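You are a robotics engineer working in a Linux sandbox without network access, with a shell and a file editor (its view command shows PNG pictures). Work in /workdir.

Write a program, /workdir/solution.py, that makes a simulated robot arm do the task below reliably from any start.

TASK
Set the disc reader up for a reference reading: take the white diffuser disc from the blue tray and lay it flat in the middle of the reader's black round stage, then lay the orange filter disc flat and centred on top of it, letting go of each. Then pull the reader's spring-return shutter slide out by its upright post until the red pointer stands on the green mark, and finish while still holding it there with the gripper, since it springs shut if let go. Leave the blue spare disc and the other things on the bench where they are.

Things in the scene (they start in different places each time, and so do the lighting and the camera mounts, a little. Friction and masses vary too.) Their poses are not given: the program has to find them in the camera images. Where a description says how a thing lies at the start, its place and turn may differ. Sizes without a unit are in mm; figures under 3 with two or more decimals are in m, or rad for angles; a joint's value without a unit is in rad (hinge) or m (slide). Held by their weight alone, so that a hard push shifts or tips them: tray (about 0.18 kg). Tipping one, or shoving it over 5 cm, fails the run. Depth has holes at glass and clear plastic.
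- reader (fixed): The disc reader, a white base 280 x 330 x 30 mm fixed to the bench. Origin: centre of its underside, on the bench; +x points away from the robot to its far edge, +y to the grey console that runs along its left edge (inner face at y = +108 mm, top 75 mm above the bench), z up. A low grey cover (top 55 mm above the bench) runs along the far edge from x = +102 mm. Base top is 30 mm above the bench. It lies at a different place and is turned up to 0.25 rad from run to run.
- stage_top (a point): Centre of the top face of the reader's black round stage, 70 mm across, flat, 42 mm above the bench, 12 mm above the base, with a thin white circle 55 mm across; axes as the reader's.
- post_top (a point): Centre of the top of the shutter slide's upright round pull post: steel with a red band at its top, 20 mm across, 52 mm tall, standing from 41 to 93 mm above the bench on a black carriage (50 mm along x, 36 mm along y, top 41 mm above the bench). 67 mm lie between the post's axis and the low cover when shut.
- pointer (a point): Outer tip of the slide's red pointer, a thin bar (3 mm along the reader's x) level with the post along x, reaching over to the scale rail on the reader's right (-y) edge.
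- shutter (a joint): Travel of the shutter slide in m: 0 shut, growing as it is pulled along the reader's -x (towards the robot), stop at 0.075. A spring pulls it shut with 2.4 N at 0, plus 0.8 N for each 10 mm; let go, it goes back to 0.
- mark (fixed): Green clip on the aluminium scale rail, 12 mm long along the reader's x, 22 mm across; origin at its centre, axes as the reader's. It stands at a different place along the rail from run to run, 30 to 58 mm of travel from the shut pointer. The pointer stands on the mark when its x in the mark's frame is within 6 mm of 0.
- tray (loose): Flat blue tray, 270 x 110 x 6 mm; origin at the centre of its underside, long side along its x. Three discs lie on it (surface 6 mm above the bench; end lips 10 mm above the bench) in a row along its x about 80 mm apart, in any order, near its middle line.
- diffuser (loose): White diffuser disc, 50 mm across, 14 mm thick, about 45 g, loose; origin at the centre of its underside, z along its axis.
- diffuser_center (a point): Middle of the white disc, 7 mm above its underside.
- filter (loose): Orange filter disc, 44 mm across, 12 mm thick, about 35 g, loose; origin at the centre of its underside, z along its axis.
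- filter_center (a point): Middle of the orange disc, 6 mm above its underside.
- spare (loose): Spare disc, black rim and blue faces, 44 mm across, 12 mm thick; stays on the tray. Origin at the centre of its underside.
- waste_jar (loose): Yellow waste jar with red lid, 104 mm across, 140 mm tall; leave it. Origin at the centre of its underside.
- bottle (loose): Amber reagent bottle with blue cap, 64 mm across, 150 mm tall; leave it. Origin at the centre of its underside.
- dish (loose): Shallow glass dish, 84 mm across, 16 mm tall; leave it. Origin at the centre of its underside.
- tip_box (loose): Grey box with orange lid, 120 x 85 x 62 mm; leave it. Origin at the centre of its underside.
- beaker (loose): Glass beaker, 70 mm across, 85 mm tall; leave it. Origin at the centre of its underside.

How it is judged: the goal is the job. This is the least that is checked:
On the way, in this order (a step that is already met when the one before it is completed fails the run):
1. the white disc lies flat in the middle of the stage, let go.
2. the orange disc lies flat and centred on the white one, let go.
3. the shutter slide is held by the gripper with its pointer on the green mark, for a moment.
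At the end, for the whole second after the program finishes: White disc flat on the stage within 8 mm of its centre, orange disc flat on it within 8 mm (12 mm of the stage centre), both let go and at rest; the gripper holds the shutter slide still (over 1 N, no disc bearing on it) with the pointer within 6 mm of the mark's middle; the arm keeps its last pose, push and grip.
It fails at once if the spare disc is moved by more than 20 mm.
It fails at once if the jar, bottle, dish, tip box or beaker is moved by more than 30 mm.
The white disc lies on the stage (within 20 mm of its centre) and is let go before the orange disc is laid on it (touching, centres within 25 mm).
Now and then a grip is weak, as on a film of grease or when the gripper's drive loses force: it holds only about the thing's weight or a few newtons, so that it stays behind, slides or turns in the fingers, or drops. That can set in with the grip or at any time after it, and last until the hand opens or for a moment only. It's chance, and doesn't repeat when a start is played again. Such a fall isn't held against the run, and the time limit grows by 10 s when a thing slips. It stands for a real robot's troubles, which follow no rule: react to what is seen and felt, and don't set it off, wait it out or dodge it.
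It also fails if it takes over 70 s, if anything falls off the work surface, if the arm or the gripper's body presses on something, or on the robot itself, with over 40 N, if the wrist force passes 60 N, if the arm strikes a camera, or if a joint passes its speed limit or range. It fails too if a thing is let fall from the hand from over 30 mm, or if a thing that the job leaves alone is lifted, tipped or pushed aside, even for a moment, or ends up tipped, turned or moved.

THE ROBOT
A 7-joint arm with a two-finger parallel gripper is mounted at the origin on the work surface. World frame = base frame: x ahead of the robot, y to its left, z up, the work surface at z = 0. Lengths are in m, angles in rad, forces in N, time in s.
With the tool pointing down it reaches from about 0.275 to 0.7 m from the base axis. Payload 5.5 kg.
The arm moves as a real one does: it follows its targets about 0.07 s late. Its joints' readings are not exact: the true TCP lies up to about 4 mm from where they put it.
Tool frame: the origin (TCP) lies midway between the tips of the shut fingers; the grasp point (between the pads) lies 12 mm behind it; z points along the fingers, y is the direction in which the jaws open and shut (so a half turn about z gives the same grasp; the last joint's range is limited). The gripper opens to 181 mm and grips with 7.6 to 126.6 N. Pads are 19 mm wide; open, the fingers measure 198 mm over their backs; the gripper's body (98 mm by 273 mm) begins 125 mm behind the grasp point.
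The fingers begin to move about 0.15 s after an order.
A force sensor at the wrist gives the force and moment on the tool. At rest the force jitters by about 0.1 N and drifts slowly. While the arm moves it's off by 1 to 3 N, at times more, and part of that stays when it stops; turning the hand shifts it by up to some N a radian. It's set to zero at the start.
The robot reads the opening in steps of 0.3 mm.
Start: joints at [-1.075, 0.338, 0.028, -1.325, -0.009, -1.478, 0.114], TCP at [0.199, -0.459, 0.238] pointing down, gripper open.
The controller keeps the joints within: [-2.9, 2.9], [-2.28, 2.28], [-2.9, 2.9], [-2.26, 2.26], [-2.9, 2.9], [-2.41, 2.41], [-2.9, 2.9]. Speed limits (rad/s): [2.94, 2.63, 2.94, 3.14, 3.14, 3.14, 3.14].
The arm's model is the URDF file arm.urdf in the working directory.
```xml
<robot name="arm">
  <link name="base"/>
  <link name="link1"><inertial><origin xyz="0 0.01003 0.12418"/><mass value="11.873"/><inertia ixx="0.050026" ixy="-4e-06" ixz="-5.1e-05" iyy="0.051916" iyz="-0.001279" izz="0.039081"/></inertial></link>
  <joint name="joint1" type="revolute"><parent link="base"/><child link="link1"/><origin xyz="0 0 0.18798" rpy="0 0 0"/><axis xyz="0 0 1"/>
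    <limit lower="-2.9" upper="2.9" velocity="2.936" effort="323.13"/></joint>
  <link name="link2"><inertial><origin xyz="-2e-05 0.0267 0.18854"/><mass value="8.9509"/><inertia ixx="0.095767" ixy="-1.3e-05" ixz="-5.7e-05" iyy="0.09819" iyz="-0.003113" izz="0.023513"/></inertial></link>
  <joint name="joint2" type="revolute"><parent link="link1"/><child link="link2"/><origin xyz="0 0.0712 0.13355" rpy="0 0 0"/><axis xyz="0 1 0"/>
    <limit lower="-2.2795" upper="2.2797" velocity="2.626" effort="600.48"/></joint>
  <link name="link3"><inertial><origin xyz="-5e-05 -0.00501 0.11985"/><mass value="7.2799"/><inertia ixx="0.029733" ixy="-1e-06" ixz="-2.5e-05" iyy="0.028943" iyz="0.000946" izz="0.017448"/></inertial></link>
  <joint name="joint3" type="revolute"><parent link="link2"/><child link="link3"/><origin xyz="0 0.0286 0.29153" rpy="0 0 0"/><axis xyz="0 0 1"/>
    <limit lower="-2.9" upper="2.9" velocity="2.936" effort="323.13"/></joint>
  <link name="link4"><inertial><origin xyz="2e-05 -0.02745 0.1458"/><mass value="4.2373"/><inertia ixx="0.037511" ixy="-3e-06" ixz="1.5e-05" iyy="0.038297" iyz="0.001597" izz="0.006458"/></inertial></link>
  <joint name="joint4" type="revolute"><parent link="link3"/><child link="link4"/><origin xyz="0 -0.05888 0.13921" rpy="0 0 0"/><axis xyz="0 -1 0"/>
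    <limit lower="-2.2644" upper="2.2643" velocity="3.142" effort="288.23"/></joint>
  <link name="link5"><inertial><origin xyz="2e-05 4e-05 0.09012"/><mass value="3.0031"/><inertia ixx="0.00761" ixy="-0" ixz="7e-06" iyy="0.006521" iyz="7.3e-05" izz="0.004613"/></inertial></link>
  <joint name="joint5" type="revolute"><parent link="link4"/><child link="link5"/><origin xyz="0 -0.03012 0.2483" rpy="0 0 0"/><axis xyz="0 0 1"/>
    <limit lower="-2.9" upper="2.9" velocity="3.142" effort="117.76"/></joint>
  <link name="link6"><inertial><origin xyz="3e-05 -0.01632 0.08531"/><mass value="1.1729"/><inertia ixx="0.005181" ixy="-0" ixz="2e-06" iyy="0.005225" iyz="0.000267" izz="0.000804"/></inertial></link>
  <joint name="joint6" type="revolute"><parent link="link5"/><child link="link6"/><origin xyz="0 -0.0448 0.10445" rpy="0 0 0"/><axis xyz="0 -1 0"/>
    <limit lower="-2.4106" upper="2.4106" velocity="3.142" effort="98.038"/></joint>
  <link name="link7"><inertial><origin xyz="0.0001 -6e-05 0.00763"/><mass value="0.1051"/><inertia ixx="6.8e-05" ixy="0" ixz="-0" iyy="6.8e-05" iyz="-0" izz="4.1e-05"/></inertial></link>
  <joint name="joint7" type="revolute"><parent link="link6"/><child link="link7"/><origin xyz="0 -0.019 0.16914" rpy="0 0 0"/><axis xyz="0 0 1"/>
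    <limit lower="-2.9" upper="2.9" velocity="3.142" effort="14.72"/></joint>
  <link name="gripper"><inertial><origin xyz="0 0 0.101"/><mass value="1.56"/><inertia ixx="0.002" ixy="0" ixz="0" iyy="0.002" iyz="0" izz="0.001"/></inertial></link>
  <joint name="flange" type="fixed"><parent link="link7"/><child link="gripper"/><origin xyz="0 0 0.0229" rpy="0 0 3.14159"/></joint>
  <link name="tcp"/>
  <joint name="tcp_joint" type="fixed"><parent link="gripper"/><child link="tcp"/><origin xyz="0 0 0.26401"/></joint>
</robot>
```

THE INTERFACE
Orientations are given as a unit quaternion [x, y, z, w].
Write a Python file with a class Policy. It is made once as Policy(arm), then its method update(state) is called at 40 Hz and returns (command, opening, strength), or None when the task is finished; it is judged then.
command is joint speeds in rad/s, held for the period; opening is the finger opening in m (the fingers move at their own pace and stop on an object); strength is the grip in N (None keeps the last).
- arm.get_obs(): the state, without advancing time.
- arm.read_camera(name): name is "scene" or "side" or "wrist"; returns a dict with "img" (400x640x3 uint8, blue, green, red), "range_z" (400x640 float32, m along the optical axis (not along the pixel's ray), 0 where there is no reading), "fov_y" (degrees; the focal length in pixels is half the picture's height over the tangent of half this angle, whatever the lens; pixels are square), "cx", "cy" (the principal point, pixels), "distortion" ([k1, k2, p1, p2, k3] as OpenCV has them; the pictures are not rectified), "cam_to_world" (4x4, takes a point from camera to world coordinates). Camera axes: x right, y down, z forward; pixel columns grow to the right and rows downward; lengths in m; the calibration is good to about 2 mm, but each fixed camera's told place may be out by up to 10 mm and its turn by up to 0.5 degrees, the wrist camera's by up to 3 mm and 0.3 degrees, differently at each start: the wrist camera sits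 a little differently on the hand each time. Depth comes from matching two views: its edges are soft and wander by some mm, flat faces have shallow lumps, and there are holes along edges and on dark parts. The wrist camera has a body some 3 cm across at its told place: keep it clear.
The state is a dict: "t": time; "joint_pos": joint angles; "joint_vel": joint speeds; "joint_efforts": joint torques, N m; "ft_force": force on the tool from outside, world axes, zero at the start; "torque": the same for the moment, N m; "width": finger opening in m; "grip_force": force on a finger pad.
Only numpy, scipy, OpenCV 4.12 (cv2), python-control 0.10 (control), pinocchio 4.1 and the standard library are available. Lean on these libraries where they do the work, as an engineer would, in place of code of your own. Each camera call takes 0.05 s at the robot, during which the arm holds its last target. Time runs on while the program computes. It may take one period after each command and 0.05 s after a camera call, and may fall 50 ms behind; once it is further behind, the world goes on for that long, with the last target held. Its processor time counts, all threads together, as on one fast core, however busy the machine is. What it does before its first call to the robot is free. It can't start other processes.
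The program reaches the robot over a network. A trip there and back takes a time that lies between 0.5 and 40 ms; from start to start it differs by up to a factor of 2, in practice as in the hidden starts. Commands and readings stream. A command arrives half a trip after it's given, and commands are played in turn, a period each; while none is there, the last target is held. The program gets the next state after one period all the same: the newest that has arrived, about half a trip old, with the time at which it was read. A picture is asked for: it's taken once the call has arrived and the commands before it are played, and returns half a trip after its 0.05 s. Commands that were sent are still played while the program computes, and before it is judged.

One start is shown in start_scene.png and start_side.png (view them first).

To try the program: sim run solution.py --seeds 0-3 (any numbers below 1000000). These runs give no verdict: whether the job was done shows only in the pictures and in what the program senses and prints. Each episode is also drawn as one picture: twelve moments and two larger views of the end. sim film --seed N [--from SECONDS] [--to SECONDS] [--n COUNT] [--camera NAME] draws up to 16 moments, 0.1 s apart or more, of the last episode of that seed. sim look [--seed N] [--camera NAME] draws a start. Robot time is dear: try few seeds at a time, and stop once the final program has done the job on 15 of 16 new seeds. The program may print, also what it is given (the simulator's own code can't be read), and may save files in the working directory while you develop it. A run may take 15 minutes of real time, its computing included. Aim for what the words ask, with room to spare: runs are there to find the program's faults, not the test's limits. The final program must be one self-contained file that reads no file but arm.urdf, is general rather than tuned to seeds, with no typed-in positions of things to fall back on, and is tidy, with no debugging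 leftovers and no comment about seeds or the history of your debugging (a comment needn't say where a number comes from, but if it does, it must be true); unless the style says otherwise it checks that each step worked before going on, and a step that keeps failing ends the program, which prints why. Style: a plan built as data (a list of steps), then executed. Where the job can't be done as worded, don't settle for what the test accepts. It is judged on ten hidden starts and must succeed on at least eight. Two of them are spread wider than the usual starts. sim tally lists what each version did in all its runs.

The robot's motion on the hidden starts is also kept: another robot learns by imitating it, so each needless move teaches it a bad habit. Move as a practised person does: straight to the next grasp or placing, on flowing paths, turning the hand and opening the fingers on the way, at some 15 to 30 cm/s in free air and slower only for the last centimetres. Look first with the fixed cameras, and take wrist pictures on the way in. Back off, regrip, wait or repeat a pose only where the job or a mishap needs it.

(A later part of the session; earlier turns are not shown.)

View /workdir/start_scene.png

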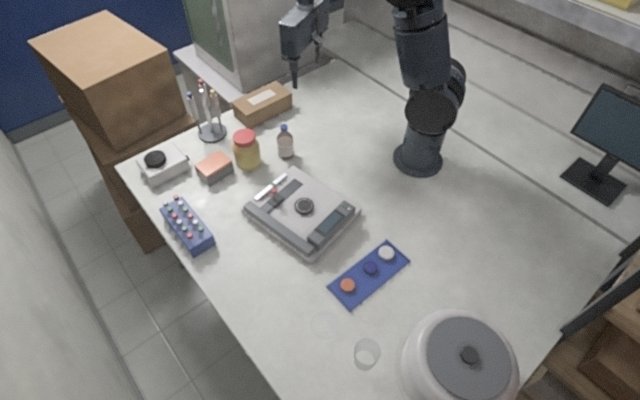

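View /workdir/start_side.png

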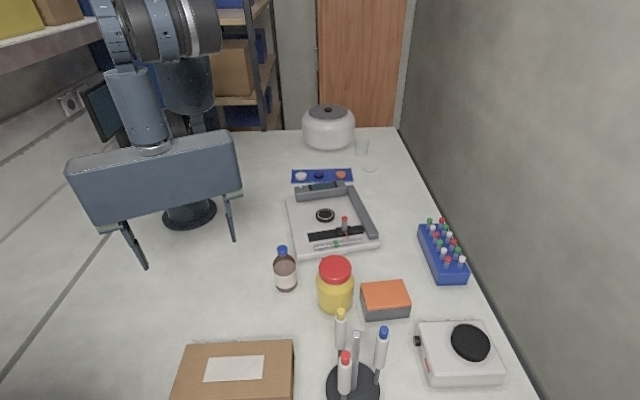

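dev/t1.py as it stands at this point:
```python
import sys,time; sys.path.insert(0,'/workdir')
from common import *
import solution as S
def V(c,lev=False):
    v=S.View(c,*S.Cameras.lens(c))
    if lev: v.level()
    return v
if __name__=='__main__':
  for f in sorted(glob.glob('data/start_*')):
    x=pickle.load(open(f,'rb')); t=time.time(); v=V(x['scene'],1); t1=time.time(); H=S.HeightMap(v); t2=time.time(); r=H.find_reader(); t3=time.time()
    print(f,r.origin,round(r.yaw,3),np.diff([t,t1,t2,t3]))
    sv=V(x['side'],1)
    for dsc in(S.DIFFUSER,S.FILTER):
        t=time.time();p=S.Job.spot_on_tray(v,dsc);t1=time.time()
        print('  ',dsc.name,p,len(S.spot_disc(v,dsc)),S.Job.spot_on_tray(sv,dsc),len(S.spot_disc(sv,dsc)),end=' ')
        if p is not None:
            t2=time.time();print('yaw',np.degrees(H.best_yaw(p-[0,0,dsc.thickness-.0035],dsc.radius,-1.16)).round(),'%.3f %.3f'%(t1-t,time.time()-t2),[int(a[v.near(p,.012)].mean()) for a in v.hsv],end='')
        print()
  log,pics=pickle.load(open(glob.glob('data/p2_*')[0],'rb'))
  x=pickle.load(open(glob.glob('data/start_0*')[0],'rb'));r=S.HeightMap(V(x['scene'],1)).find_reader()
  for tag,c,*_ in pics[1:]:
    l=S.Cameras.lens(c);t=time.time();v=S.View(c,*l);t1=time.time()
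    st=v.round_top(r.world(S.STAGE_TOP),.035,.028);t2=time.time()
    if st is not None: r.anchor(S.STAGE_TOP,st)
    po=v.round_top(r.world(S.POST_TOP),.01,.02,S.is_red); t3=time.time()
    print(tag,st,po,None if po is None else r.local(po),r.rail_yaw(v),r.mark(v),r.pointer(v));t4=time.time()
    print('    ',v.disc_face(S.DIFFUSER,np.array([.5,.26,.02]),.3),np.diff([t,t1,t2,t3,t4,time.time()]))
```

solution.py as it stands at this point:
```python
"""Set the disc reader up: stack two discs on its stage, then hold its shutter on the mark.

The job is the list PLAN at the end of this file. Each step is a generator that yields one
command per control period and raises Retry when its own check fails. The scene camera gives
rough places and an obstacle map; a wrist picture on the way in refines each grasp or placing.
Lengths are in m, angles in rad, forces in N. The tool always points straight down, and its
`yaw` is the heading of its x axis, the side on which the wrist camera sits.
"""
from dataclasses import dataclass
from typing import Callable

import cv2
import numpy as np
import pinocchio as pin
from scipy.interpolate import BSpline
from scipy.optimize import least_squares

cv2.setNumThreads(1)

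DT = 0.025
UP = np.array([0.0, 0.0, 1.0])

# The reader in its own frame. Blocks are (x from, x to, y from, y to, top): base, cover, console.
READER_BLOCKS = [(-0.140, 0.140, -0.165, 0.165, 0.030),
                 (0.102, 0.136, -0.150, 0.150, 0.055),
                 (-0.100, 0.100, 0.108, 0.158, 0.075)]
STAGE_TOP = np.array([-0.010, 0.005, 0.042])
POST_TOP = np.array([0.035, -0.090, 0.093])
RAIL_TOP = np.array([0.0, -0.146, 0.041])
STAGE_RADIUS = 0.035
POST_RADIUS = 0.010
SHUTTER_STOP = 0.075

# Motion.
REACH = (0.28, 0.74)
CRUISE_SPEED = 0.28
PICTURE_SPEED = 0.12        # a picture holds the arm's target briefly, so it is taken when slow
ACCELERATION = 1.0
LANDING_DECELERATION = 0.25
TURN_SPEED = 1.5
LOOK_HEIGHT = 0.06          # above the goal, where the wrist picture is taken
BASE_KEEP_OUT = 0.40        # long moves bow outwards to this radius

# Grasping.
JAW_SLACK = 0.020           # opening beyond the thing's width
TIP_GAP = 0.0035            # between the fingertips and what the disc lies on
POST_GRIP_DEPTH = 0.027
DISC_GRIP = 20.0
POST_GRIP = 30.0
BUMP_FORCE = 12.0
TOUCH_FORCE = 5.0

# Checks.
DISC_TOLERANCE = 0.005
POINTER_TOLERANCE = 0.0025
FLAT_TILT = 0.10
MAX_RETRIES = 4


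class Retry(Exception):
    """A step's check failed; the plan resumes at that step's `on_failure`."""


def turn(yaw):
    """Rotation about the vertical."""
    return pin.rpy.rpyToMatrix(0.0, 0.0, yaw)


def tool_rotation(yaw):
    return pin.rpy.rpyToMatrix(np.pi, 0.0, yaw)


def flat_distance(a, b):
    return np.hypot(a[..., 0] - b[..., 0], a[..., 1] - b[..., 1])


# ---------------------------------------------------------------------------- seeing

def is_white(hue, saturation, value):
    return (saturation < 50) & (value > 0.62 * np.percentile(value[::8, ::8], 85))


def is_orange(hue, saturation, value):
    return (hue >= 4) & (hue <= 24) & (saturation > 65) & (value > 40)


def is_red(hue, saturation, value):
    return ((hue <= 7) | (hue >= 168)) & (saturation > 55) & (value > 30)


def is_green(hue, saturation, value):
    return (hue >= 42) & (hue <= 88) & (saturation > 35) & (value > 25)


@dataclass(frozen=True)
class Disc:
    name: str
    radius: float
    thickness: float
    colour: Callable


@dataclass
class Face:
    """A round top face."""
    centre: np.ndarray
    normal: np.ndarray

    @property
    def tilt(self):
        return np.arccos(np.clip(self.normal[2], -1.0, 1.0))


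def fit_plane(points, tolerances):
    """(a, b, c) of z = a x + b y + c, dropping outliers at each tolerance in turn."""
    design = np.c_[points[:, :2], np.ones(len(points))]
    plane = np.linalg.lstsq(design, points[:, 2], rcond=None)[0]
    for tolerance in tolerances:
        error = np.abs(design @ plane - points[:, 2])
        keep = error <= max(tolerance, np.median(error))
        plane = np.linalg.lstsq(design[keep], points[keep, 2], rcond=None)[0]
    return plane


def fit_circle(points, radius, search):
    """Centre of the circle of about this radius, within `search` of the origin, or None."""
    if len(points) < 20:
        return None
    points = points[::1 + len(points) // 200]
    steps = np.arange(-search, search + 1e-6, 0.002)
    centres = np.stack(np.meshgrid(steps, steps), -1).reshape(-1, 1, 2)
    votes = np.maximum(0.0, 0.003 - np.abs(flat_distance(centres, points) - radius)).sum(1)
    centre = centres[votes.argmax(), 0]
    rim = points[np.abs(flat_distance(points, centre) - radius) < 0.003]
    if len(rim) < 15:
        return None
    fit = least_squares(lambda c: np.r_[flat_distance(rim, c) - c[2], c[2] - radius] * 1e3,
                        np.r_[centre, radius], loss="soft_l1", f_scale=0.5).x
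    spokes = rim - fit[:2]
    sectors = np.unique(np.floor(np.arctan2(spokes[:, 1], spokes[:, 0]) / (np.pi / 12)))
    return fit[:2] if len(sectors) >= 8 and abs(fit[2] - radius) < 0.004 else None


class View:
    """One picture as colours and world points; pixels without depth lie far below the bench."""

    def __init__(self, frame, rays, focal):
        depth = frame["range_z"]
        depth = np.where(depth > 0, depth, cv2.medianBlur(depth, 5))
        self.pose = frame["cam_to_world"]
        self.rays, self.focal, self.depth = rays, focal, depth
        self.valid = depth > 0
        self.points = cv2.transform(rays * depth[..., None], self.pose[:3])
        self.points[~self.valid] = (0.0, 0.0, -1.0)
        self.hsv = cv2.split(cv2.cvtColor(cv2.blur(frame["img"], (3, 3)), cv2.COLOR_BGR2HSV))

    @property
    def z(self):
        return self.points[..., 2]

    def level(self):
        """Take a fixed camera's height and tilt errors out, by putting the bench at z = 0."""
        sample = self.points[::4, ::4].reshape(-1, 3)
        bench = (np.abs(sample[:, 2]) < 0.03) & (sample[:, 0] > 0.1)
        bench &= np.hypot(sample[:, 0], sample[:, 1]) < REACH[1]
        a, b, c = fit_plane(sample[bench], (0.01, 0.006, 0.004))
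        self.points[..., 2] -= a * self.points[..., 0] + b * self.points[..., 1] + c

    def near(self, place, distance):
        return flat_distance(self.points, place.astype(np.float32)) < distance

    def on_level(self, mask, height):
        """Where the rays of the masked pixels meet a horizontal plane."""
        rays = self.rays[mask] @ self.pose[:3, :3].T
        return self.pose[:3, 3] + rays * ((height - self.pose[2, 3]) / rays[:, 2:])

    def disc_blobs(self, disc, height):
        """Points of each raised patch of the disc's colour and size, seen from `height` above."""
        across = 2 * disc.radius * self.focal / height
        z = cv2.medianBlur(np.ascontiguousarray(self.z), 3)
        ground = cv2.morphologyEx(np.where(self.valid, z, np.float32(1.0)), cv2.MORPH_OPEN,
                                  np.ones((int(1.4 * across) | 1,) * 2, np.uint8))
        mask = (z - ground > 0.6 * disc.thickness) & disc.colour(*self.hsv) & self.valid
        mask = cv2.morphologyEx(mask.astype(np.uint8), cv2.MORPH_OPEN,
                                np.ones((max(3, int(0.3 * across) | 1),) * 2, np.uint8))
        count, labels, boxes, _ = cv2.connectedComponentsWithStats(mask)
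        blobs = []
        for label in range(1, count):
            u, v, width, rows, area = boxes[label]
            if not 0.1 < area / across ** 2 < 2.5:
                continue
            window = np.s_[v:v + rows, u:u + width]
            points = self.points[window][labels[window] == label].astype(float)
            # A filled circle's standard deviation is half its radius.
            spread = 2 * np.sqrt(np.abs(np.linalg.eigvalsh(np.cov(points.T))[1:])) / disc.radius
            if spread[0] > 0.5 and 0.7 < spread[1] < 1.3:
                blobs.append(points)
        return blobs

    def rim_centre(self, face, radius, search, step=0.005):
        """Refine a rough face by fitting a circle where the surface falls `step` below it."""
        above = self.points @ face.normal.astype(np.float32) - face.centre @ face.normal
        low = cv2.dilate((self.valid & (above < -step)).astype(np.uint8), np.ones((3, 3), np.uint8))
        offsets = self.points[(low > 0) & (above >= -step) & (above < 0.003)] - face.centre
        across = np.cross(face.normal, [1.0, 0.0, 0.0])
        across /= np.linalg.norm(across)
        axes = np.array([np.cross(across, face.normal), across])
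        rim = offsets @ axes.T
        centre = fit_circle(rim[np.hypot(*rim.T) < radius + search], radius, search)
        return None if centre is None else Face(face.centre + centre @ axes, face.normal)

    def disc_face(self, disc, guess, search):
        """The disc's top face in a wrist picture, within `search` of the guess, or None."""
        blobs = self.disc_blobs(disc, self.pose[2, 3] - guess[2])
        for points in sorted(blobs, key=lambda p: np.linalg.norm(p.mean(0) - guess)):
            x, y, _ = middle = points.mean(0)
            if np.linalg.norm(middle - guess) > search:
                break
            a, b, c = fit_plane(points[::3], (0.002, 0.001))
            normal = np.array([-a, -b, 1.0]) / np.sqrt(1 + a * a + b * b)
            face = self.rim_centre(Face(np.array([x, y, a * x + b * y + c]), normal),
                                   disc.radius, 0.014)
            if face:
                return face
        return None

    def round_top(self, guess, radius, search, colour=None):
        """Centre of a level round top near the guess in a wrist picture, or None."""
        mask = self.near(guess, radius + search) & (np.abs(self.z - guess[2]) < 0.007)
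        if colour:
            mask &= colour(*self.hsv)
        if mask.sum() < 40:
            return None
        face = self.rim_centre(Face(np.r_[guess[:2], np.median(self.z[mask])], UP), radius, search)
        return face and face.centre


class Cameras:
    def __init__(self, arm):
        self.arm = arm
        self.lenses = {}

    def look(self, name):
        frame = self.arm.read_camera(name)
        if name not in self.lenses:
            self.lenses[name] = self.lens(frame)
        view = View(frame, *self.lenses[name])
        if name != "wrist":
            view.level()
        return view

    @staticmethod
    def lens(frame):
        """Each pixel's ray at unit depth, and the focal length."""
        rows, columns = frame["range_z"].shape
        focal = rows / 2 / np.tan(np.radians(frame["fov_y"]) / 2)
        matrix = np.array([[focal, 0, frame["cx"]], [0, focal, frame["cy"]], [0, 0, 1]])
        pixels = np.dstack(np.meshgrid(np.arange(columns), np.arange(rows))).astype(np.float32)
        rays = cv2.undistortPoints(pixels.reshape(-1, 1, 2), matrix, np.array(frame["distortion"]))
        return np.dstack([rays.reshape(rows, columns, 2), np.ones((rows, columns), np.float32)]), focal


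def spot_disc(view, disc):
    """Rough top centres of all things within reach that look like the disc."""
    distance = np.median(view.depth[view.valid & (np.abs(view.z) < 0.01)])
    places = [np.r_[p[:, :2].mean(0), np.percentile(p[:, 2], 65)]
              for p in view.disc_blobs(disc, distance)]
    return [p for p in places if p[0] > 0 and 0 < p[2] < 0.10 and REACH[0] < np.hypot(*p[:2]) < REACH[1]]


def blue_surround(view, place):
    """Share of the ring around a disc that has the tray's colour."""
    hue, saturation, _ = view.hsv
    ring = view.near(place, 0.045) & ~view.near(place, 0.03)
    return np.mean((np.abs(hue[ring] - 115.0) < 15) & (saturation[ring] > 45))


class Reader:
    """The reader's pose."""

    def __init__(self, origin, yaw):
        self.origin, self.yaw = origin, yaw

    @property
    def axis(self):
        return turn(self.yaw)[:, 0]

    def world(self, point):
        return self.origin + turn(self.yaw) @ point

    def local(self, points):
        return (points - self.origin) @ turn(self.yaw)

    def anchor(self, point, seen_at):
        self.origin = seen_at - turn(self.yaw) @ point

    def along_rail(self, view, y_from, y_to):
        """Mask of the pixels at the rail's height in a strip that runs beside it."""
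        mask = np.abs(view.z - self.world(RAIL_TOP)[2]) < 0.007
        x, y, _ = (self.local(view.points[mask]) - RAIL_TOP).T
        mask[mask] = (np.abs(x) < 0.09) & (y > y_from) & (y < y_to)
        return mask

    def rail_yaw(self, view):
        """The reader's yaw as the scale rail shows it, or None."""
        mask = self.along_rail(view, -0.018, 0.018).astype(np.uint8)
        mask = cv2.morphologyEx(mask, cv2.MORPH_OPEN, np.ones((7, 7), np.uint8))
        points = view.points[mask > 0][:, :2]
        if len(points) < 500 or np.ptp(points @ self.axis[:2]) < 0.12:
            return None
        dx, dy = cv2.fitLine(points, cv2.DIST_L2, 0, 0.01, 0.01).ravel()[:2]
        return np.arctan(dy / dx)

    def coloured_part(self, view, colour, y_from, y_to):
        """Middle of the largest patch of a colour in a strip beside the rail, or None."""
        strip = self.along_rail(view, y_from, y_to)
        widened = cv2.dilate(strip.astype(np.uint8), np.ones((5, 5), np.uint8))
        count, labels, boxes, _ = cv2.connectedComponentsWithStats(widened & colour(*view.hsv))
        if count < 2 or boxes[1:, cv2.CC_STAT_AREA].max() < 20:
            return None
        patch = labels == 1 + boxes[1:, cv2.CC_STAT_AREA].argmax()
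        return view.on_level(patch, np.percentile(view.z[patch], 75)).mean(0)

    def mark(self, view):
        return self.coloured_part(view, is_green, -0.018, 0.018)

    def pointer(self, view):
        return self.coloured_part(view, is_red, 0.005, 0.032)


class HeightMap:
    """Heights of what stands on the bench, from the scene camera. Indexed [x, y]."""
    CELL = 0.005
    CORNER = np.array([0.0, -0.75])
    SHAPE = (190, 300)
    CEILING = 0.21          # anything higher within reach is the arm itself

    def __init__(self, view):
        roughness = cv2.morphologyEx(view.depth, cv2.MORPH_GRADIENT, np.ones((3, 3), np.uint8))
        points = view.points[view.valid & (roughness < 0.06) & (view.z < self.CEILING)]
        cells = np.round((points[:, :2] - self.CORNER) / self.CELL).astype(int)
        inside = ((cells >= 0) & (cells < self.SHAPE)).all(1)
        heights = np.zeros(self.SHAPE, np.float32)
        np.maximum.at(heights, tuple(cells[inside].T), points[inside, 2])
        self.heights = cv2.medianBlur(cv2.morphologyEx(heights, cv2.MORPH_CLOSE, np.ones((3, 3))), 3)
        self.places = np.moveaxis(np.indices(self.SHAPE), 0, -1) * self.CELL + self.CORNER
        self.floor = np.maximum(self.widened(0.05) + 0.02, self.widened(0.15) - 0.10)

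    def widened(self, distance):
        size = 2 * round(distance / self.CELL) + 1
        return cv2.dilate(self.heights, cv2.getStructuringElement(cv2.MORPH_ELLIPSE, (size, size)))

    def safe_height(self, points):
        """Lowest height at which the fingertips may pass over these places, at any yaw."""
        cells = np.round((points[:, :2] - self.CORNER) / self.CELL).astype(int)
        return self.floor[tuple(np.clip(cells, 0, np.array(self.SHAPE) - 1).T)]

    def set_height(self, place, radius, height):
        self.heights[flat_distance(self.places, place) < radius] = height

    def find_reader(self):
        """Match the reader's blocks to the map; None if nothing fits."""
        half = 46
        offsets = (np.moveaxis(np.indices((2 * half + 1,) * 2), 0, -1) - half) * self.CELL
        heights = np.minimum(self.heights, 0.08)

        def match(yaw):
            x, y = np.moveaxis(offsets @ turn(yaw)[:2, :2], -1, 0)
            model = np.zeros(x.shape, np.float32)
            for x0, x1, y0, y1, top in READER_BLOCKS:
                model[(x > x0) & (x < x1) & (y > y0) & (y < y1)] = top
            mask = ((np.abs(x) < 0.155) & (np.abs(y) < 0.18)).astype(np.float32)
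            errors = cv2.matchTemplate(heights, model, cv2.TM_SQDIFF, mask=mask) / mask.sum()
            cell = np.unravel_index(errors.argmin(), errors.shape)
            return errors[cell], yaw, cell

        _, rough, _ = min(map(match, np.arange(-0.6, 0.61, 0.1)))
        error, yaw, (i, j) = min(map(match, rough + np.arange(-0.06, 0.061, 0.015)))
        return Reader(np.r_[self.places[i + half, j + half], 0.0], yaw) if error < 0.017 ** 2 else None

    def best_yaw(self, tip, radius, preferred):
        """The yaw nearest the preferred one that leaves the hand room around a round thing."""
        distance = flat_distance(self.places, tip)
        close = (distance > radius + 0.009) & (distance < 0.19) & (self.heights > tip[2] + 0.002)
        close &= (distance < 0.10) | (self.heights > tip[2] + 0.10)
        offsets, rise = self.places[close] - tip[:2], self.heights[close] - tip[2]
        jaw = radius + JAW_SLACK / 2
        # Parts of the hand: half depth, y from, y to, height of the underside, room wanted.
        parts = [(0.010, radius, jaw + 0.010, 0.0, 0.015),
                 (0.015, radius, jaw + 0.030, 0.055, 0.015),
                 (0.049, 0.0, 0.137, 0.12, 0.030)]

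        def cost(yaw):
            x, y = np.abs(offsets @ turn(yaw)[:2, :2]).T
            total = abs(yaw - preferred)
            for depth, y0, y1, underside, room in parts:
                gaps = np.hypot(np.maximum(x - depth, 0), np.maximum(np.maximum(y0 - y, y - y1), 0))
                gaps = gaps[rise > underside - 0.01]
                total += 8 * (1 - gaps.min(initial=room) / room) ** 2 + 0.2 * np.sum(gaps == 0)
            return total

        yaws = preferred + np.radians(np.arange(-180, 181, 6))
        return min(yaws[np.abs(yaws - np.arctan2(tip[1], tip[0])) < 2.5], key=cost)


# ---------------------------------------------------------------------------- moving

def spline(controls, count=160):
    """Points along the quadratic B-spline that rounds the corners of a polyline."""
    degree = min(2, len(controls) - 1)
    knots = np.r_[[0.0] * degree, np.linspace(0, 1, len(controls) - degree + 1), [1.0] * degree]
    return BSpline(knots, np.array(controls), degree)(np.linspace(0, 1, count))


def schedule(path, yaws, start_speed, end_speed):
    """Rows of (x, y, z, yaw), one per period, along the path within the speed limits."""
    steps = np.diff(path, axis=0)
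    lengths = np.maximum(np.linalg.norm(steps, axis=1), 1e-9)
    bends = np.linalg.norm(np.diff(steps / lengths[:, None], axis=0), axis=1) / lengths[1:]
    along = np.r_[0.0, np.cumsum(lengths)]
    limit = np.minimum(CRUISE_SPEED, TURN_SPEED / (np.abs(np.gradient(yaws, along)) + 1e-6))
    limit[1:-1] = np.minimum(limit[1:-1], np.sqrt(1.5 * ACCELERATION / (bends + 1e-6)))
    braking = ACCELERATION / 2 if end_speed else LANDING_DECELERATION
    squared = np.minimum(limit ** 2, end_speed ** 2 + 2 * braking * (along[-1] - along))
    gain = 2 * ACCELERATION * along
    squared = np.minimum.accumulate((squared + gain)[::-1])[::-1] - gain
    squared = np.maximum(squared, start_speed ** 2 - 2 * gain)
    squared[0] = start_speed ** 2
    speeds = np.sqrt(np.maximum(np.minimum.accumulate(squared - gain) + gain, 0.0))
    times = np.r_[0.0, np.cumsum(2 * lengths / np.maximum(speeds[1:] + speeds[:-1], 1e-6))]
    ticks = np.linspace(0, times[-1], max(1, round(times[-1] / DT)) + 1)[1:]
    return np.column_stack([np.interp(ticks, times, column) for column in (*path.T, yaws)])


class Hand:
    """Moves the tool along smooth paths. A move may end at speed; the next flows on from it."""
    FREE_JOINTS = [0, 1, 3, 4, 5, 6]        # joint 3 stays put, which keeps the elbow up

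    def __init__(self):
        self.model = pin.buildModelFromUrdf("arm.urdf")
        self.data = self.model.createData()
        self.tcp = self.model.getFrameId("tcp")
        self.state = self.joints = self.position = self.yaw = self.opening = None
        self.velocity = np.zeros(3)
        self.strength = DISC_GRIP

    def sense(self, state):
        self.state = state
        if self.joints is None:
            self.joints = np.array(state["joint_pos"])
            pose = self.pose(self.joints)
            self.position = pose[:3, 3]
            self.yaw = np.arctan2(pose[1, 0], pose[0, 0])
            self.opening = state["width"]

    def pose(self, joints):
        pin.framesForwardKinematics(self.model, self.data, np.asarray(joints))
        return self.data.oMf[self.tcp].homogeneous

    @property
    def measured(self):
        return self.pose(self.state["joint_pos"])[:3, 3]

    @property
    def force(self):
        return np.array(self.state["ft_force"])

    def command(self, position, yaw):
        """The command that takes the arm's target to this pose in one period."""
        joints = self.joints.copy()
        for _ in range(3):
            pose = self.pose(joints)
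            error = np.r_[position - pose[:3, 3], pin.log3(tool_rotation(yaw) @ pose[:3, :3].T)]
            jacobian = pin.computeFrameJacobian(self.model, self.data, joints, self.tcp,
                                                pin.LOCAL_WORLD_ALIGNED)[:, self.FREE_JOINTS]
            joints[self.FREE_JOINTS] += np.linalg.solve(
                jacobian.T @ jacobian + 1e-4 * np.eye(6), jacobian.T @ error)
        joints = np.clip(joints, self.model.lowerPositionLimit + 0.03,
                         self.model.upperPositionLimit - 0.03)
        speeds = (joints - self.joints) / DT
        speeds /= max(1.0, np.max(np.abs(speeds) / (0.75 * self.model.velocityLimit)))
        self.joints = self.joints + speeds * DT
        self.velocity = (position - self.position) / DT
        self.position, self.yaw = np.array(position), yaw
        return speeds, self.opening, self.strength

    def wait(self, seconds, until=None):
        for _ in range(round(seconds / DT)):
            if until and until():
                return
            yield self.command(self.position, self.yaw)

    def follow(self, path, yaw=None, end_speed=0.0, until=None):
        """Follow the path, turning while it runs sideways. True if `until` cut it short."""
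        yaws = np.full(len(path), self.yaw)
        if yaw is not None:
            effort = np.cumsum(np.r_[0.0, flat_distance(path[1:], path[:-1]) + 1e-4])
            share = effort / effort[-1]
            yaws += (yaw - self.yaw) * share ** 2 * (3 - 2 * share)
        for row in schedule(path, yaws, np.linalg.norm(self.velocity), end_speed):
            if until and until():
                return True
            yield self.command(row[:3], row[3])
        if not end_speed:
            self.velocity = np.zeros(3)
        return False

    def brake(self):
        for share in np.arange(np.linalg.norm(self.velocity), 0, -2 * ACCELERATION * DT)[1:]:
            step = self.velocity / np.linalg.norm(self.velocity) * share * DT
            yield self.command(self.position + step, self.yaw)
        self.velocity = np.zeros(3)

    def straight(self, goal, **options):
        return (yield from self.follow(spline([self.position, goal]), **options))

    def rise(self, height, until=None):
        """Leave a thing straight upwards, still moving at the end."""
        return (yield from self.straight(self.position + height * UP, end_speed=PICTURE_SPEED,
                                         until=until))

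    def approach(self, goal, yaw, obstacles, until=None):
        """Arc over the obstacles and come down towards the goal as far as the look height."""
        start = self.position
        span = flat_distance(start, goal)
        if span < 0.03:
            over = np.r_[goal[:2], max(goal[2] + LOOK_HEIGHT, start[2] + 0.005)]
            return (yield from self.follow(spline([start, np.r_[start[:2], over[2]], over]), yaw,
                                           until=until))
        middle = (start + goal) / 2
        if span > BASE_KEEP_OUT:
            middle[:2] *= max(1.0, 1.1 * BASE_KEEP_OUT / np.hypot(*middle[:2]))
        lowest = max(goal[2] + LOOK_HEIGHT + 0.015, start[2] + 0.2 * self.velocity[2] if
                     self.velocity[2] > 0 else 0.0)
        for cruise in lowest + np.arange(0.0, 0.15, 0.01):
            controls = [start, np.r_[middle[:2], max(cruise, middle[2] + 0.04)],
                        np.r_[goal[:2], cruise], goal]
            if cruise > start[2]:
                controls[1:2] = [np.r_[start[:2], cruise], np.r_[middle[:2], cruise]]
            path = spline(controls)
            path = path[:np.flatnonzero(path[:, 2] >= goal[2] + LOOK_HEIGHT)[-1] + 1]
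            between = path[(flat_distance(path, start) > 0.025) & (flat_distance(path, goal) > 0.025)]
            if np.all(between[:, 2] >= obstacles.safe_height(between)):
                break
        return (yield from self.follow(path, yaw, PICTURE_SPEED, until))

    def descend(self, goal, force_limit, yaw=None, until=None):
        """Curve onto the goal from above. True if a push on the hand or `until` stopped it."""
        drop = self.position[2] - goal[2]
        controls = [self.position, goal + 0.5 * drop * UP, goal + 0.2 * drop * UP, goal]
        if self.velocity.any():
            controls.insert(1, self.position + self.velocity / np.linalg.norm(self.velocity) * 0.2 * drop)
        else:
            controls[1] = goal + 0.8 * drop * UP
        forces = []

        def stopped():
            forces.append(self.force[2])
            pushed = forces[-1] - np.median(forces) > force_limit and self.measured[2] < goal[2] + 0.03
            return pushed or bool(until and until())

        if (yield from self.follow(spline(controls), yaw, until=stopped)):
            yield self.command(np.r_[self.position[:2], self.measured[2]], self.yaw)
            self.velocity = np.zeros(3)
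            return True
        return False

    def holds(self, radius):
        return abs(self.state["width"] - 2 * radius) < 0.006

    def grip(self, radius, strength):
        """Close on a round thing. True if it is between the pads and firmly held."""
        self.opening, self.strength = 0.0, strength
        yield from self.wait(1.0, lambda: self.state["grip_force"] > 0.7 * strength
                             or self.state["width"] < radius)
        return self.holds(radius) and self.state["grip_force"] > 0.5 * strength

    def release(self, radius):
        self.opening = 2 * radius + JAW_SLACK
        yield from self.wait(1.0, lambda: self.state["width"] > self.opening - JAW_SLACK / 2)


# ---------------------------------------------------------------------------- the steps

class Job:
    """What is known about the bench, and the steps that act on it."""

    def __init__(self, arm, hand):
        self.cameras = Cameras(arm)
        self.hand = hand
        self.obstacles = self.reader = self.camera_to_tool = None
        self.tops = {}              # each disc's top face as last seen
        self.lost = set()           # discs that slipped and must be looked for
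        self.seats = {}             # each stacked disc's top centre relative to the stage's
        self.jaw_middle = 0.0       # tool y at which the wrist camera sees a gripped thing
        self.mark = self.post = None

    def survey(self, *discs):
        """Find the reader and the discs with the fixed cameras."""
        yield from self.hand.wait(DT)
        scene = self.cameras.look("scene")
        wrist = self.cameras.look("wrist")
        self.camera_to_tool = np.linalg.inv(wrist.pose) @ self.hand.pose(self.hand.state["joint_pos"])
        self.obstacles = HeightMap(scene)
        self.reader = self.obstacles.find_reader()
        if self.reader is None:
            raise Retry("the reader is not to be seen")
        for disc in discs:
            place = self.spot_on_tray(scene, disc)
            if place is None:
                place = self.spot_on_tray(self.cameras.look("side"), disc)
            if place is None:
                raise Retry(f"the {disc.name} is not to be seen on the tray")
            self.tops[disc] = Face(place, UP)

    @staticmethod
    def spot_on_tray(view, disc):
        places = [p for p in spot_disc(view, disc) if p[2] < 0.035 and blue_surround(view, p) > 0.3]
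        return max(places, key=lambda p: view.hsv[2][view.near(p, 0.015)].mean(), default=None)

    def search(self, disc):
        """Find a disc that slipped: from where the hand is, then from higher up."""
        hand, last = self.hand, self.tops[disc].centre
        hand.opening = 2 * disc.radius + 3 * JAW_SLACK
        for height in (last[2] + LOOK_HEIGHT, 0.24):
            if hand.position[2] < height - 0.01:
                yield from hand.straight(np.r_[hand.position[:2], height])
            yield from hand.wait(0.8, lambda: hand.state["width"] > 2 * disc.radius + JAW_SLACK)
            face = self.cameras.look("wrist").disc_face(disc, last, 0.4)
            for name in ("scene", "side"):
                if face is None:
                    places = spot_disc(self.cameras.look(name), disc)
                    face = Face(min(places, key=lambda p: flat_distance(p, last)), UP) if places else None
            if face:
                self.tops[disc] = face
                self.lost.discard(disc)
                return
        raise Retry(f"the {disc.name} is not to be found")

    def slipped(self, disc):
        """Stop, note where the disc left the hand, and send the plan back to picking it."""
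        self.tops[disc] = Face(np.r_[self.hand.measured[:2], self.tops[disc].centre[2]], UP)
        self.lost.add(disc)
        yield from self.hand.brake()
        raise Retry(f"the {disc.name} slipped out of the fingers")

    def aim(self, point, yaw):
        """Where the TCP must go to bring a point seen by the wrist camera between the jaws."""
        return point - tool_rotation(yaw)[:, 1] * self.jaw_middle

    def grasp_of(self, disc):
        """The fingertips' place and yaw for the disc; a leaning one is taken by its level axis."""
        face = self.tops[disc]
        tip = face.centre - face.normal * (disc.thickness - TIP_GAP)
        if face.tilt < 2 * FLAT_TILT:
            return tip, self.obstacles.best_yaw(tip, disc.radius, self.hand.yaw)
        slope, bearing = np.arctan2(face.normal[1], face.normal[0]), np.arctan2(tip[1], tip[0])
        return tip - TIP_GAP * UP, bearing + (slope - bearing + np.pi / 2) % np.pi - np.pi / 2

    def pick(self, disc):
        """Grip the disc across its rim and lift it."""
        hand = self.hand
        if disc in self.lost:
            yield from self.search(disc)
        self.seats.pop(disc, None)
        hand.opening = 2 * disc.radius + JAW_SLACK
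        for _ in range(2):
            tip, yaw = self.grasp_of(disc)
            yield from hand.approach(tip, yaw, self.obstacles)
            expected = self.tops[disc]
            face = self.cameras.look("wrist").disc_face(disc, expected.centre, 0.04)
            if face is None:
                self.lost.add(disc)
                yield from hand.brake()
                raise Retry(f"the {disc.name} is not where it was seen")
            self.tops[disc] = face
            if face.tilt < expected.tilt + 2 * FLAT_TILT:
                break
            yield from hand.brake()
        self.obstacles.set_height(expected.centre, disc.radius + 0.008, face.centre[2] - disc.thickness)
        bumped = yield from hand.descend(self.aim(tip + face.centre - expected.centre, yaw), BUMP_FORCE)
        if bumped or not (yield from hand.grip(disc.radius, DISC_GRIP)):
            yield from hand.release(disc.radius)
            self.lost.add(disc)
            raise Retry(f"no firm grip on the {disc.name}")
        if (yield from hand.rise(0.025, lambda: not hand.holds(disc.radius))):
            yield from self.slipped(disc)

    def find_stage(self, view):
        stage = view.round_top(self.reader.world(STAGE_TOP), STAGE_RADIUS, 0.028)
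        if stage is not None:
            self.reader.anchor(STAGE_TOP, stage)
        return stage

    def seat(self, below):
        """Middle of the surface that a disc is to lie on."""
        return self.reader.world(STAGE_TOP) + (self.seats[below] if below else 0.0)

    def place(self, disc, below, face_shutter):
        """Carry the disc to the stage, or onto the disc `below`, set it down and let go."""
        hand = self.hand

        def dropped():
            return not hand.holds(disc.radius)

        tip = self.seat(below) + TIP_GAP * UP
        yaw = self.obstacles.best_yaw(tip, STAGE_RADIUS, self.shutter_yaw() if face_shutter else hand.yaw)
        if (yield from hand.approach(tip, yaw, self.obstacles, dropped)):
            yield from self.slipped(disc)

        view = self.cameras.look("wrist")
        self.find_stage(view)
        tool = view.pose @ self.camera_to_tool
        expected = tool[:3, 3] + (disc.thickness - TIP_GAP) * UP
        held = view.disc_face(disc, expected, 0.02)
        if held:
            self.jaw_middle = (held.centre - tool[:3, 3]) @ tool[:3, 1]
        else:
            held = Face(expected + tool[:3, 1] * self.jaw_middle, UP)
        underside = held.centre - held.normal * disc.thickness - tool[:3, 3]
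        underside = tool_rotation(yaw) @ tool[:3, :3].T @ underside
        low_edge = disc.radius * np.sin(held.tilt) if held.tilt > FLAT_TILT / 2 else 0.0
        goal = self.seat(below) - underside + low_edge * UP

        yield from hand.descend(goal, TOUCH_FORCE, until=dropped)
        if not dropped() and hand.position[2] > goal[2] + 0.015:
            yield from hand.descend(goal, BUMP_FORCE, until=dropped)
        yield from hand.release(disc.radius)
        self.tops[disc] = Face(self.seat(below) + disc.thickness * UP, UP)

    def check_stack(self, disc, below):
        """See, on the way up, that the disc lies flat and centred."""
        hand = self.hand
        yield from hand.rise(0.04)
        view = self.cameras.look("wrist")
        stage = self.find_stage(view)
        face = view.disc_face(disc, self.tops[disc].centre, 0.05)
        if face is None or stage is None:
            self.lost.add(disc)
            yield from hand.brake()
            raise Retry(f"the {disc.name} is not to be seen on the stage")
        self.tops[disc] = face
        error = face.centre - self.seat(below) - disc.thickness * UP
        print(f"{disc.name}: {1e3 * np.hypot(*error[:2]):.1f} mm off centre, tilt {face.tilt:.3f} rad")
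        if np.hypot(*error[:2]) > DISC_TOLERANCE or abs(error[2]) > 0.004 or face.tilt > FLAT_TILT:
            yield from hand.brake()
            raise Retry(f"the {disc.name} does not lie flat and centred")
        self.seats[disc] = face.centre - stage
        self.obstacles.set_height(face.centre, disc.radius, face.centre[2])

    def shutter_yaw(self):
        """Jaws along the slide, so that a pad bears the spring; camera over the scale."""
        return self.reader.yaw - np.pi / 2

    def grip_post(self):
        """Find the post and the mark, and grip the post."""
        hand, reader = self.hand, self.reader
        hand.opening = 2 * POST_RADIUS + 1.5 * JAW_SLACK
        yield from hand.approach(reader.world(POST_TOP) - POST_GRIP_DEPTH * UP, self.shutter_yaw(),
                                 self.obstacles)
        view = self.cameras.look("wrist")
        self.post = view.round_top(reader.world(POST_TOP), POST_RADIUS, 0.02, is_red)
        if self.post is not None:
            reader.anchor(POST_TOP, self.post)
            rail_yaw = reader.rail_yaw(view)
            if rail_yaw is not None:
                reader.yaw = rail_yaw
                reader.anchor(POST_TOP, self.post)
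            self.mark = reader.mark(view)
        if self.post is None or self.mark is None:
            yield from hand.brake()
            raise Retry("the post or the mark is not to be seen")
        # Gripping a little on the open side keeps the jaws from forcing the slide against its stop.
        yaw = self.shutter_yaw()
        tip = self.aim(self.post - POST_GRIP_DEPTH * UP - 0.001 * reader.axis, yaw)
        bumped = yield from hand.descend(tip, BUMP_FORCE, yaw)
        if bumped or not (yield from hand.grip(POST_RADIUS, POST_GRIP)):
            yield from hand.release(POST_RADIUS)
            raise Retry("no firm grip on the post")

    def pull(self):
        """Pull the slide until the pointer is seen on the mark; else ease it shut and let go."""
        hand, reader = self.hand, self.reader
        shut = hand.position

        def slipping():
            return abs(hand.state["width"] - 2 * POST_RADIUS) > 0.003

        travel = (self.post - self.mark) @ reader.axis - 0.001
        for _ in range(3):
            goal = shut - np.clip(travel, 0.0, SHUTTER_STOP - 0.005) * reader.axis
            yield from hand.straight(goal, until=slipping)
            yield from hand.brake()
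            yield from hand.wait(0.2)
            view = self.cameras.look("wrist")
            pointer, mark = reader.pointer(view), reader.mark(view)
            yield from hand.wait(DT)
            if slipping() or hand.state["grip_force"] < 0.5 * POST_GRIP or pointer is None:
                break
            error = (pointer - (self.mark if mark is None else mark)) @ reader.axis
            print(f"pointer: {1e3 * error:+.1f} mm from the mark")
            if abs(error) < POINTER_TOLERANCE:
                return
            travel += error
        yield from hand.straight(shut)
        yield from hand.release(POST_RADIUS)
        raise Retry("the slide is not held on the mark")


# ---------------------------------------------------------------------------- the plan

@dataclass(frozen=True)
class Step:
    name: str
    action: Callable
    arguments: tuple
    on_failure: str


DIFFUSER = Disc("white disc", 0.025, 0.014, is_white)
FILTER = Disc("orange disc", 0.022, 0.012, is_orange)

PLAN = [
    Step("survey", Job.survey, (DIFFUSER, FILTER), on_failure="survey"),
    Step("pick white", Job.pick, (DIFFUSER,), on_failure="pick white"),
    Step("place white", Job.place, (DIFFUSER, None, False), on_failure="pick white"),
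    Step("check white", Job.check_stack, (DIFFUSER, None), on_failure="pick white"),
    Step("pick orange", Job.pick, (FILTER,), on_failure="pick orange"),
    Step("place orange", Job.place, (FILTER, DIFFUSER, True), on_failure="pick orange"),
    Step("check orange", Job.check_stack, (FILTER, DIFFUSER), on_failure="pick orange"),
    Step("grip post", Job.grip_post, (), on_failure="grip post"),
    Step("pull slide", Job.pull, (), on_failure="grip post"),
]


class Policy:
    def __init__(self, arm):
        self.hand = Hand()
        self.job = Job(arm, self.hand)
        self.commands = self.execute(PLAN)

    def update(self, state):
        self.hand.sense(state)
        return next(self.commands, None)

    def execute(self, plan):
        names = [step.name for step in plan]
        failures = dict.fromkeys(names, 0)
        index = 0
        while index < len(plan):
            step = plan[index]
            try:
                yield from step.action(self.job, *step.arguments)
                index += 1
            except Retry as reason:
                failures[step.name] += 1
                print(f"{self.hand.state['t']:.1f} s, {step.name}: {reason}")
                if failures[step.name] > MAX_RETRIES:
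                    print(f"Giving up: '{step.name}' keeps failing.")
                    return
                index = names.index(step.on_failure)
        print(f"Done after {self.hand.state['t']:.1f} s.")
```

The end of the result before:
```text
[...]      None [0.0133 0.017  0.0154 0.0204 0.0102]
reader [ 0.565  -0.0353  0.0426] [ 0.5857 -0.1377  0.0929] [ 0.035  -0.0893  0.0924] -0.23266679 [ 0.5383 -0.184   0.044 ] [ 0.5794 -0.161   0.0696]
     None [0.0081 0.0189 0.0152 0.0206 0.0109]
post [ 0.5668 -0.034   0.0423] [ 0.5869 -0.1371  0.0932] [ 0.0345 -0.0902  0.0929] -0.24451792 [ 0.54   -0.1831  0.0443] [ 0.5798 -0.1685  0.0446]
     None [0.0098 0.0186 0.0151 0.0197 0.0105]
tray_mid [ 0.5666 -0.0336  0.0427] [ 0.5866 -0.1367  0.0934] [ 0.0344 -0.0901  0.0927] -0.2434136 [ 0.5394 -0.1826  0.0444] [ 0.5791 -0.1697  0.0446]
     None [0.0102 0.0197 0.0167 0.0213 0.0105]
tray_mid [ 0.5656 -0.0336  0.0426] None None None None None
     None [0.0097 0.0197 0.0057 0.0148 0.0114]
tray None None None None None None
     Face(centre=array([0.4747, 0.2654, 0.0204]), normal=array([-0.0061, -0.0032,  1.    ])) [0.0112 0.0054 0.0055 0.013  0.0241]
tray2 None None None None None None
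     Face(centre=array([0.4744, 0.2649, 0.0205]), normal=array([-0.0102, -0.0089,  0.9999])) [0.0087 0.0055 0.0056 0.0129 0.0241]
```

```bash
cd /workdir; python - <<'E'
s=open('solution.py').read()
def rep(a,b,n=1):
    global s
    assert s.count(a)>=1,a
    s=s.replace(a,b)
rep('''    def __init__(self, frame, rays, focal):
        depth = frame["range_z"]
''','''    def __init__(self, frame, rays, focal, window):
        depth, rays = frame["range_z"][window], rays[window]
''')
rep('''        self.hsv = cv2.split(cv2.cvtColor(cv2.blur(frame["img"], (3, 3)), cv2.COLOR_BGR2HSV))''','''        self.hsv = cv2.split(cv2.cvtColor(cv2.blur(frame["img"][window], (3, 3)), cv2.COLOR_BGR2HSV))''')
rep('''    def look(self, name):
        frame = self.arm.read_camera(name)
        if name not in self.lenses:
            self.lenses[name] = self.lens(frame)
        view = View(frame, *self.lenses[name])
''','''    def look(self, name, around=None, extent=0.09):
        """Take a picture. Keeping only the part `around` a point saves time while moving."""
        frame = self.arm.read_camera(name)
        if name not in self.lenses:
            self.lenses[name] = self.lens(frame)
        rays, focal = self.lenses[name]
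        window = np.s_[:, :]
        if around is not None:
            x, y, z, _ = np.linalg.solve(frame["cam_to_world"], np.r_[around, 1.0])
            middle = np.clip(np.array([y, x]) * focal / z + (frame["cy"], frame["cx"]), 0, rays.shape[:2])
            half = extent * focal / z
            window = tuple(slice(max(0, int(m - half)), int(m + half)) for m in middle)
        view = View(frame, rays, focal, window)
''')
rep('''        return flat_distance(self.points, place.astype(np.float32)) < distance''','''        x, y = self.points[..., 0] - float(place[0]), self.points[..., 1] - float(place[1])
        return x * x + y * y < distance ** 2''')
rep('''self.cameras.look("wrist").disc_face(disc, expected.centre, 0.04)''','''self.cameras.look("wrist", expected.centre).disc_face(disc, expected.centre, 0.04)''')
rep('''        view = self.cameras.look("wrist")
        self.find_stage(view)''','''        view = self.cameras.look("wrist", self.seat(below))
        self.find_stage(view)''')
rep('''        view = self.cameras.look("wrist")
        stage =''','''        view = self.cameras.look("wrist", self.seat(below))
        stage =''')
rep('''        view = self.cameras.look("wrist")
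        self.post =''','''        view = self.cameras.look("wrist", reader.world((POST_TOP + RAIL_TOP) / 2), 0.11)
        self.post =''')
rep('''            view = self.cameras.look("wrist")
            pointer''','''            view = self.cameras.look("wrist", self.mark)
            pointer''')
rep('''        count, labels, boxes, _ = cv2.connectedComponentsWithStats(widened & colour(*view.hsv))''','''        low = view.z < self.world(RAIL_TOP)[2] + 0.012
        count, labels, boxes, _ = cv2.connectedComponentsWithStats(widened & low & colour(*view.hsv))''')
rep('''    distance = np.median(view.depth[view.valid & (np.abs(view.z) < 0.01)])''','''    bench = (np.abs(view.z) < 0.01) & view.near(np.zeros(2), REACH[1])
    distance = np.percentile(view.depth[bench], 75)''')
rep('''        self.lost = set()  ''','''        self.decoys = {}            # other things that look like each disc from afar
        self.lost = set()  ''')
rep('''            self.tops[disc] = Face(place, UP)

''','''            self.tops[disc] = Face(place, UP)
            self.decoys[disc] = [p for p in spot_disc(scene, disc) if flat_distance(p, place) > 0.03]

''')
rep('''                    places = spot_disc(self.cameras.look(name), disc)
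''','''                    places = [p for p in spot_disc(self.cameras.look(name), disc)
                              if all(flat_distance(p, decoy) > 0.02 for decoy in self.decoys[disc])]
''')
open('solution.py','w').write(s)
E
sed -i 's/S.Cameras.lens(c))/S.Cameras.lens(c),np.s_[:,:])/; s/S.View(c,\*l)/S.View(c,*l,np.s_[:,:])/; s/len(S.spot_disc(v,dsc))/np.round(S.spot_disc(v,dsc),2).tolist()/' dev/t1.py
python dev/t1.py | head -24
cat > dev/mk.py <<'E'
import sys
s=open('/workdir/solution.py').read()
s+='''

import pickle, os, time
_Base=Policy
class _Arm:
    def __init__(s,arm): s.arm=arm; s.pics=[]; s.p=None
    def read_camera(s,n):
        f=s.arm.read_camera(n); s.pics.append((n,s.p.hand.state['t'],f)); return f
class Policy(_Base):
    def __init__(s,arm):
        s.a=_Arm(arm); s.a.p=s; super().__init__(s.a); s.log=[]
    def update(s,st):
        t=time.process_time(); r=super().update(st)
        s.log.append((dict(st),s.hand.position.copy(),s.hand.yaw,s.hand.opening,time.process_time()-t))
        r=hook(s,st,r)
        if r is None:
            n=f'/workdir/data/run_{os.getpid()}.pkl'; pickle.dump((s.log,s.a.pics),open(n,'wb')); print(n,'jaw %.4f'%s.job.jaw_middle,'cpu',[round(l[4],3) for l in s.log if l[4]>.025])
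        return r
def hook(s,st,r): return r
'''
if len(sys.argv)>1: s+=open(sys.argv[1]).read()
open('/workdir/dev/logged.py','w').write(s)
E
python dev/mk.py; sim run dev/logged.py --seeds 1
```

```text
data/start_0_914.pkl [ 0.565 -0.035  0.   ] -0.245 [0.058  0.0451 0.0947]
   white disc [0.4672 0.2688 0.02  ] [[0.41, -0.16, 0.03], [0.58, -0.13, 0.07], [0.48, 0.14, 0.03], [0.47, 0.27, 0.02], [0.72, 0.09, 0.03]] None 1 yaw -6.0 0.025 0.004 [75, 3, 161]
   orange disc [0.3318 0.3282 0.0184] [[0.2, -0.58, 0.08], [0.33, 0.33, 0.02]] None 0 yaw -66.0 0.009 0.004 [7, 97, 141]
data/start_1_918.pkl [ 0.57  -0.135  0.   ] 0.055 [0.0453 0.0394 0.0948]
   white disc [0.3889 0.3617 0.0205] [[0.45, -0.3, 0.03], [0.39, 0.36, 0.02]] None 1 yaw 6.0 0.022 0.006 [21, 8, 181]
   orange disc [0.5524 0.3847 0.0189] [[0.52, -0.37, 0.1], [0.55, 0.38, 0.02]] None 0 yaw -84.0 0.012 0.006 [8, 111, 191]
data/start_2_919.pkl [ 0.48 -0.07  0.  ] -0.2 [0.0362 0.0382 0.1009]
   white disc [0.4767 0.261  0.0204] [[0.33, -0.2, 0.03], [0.61, -0.39, 0.03], [0.5, -0.22, 0.04], [0.64, 0.06, 0.02], [0.48, 0.26, 0.02]] [0.485  0.2556 0.0194] 3 yaw -66.0 0.025 0.005 [141, 2, 154]
   orange disc [0.5552 0.2142 0.0188] [[0.56, 0.21, 0.02]] None 0 yaw -66.0 0.010 0.008 [8, 114, 151]
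data/start_3_916.pkl [0.485 0.045 0.   ] 0.215 [0.0437 0.0391 0.1254]
   white disc [0.4407 0.3544 0.0202] [[0.42, -0.37, 0.05], [0.39, -0.13, 0.03], [0.44, 0.35, 0.02]] [0.4428 0.3456 0.0231] 1 yaw -66.0 0.013 0.007 [26, 2, 199]
   orange disc [0.5319 0.3424 0.0201] [[0.53, 0.34, 0.02]] None 0 yaw -66.0 0.010 0.006 [8, 102, 194]
data/start_4_1425.pkl [ 0.635 -0.155  0.   ] -0.1 [0.0406 0.0402 0.1094]
   white disc [0.6096 0.305  0.022 ] [[0.49, -0.3, 0.03], [0.67, -0.3, 0.04], [0.61, 0.31, 0.02]] None 1 yaw -66.0 0.018 0.006 [45, 0, 185]
   orange disc [0.464  0.3564 0.0204] [[0.21, -0.59, 0.08], [0.33, -0.59, 0.08], [0.46, 0.36, 0.02]] None 0 yaw -78.0 0.012 0.007 [8, 114, 167]
data/start_5_1432.pkl [ 0.65  -0.075  0.   ] -0.145 [0.0395 0.0406 0.0993]
   white disc [0.4141 0.304  0.0186] [[0.51, -0.21, 0.03], [0.54, 0.09, 0.03], [0.41, 0.3, 0.02]] None 1 yaw -66.0 0.021 0.006 [30, 4, 162]
   orange disc [0.4944 0.2701 0.0167] [[0.49, 0.27, 0.02]] None 0 yaw -66.0 0.010 0.005 [8, 112, 158]
data/start_6_1429.pkl [ 0.535 -0.115  0.   ] -0.055 [0.0427 0.0414 0.1179]
   white disc [0.3802 0.3768 0.0193] [[0.4, -0.26, 0.03], [0.57, -0.26, 0.04], [0.38, 0.38, 0.02]] None 1 yaw -42.0 0.015 0.006 [84, 2, 182]
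   orange disc [0.5352 0.3561 0.0196] [[0.53, -0.41, 0.03], [0.54, 0.36, 0.02]] None 0 yaw -66.0 0.016 0.007 [7, 94, 141]
data/start_7_1423.pkl [ 0.555 -0.015  0.   ] -0.2 [0.0424 0.0512 0.1193]
   white disc [0.4668 0.2742 0.0203] [[0.4, -0.14, 0.03], [0.46, 0.15, 0.03], [0.38, 0.3, 0.02], [0.47, 0.27, 0.02]] [0.4649 0.2698 0.02  ] 4 yaw -66.0 0.022 0.006 [111, 1, 189]
   orange disc [0.5593 0.2548 0.0187] [[0.53, -0.37, 0.03], [0.56, 0.25, 0.02]] None 0 yaw -66.0 0.016 0.006 [7, 88, 170]
seed 1: stopped at 14.60 s: the program stopped with an error, or used up its computing time (14.6 s, 0.13 s of it while the program computed)
  peaks (forces smoothed over 0.04 s; joint_speed as a share of its limit): {'wrist_N': 3.36, 'joint_speed': 0.42}
  printed:
    Traceback (most recent call last):
      File "/workdir/dev/logged.py", line 889, in update
        t=time.process_time(); r=super().update(st)
                                 ~~~~~~~~~~~~~~^^^^
      File "/workdir/dev/logged.py", line 858, in update
        return next(self.commands, None)
      File "/workdir/dev/logged.py", line 867, in execute
        yield from step.action(self.job, *step.arguments)
      File "/workdir/dev/logged.py", line 782, in grip_post
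        reader.anchor(POST_TOP, self.post)
        ~~~~~~~~~~~~~^^^^^^^^^^^^^^^^^^^^^
      File "/workdir/dev/logged.py", line 305, in anchor
        self.origin = seen_at - turn(self.yaw) @ point
                                ~~~~^^^^^^^^^^
      File "/workdir/dev/logged.py", line 66, in turn
        return pin.rpy.rpyToMatrix(0.0, 0.0, yaw)
               ~~~~~~~~~~~~~~~~~~~^^^^^^^^^^^^^^^
    Boost.Python.ArgumentError: Python argument types in
        None.rpyToMatrix(float, float, numpy.float32)
    did not match C++ signature:
        rpyToMatrix(Eigen::MatrixBase<Eigen::Matrix<double, 3, 1, 0, 3, 1> > rpy)
        rpyToMatrix(double roll, double pitch, double yaw)
    white disc: 0.3 mm off centre, tilt 0.003 rad
    orange disc: 1.7 mm off centre, tilt 0.047 rad
seed 1 drawn, picture: /workdir/pics/film_10_1.png
1 run
```

```bash
cd /workdir; sed -i 's/return np.arctan(dy \/ dx)/return float(np.arctan(dy \/ dx))/' solution.py; python dev/mk.py; sim run dev/logged.py --seeds 1,6
```

```text
seed 1: stopped at 15.78 s: the force at the wrist passed 60 N (15.78 s)
  peaks (forces smoothed over 0.04 s; joint_speed as a share of its limit): {'wrist_N': 60.34, 'joint_speed': 0.42}
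  printed:
    white disc: 0.2 mm off centre, tilt 0.004 rad
    orange disc: 2.1 mm off centre, tilt 0.045 rad
seed 6: ran (19.81 s, 0.08 s of it while the program computed)
  peaks (forces smoothed over 0.04 s; joint_speed as a share of its limit): {'wrist_N': 54.84, 'joint_speed': 0.28}
  printed:
    3.6 s, pick white: the white disc is not where it was seen
    white disc: 1.8 mm off centre, tilt 0.012 rad
    orange disc: 0.3 mm off centre, tilt 0.052 rad
    pointer: +2.0 mm from the mark
    Done after 18.5 s.
    /workdir/data/run_4187.pkl jaw 0.0021 cpu [0.405, 0.048, 0.045, 0.037, 0.086, 0.039, 0.048, 0.03, 0.029, 0.031]
seed 1 drawn, picture: /workdir/pics/film_12_1.png
seed 6 drawn, picture: /workdir/pics/film_12_6.png
2 run
```

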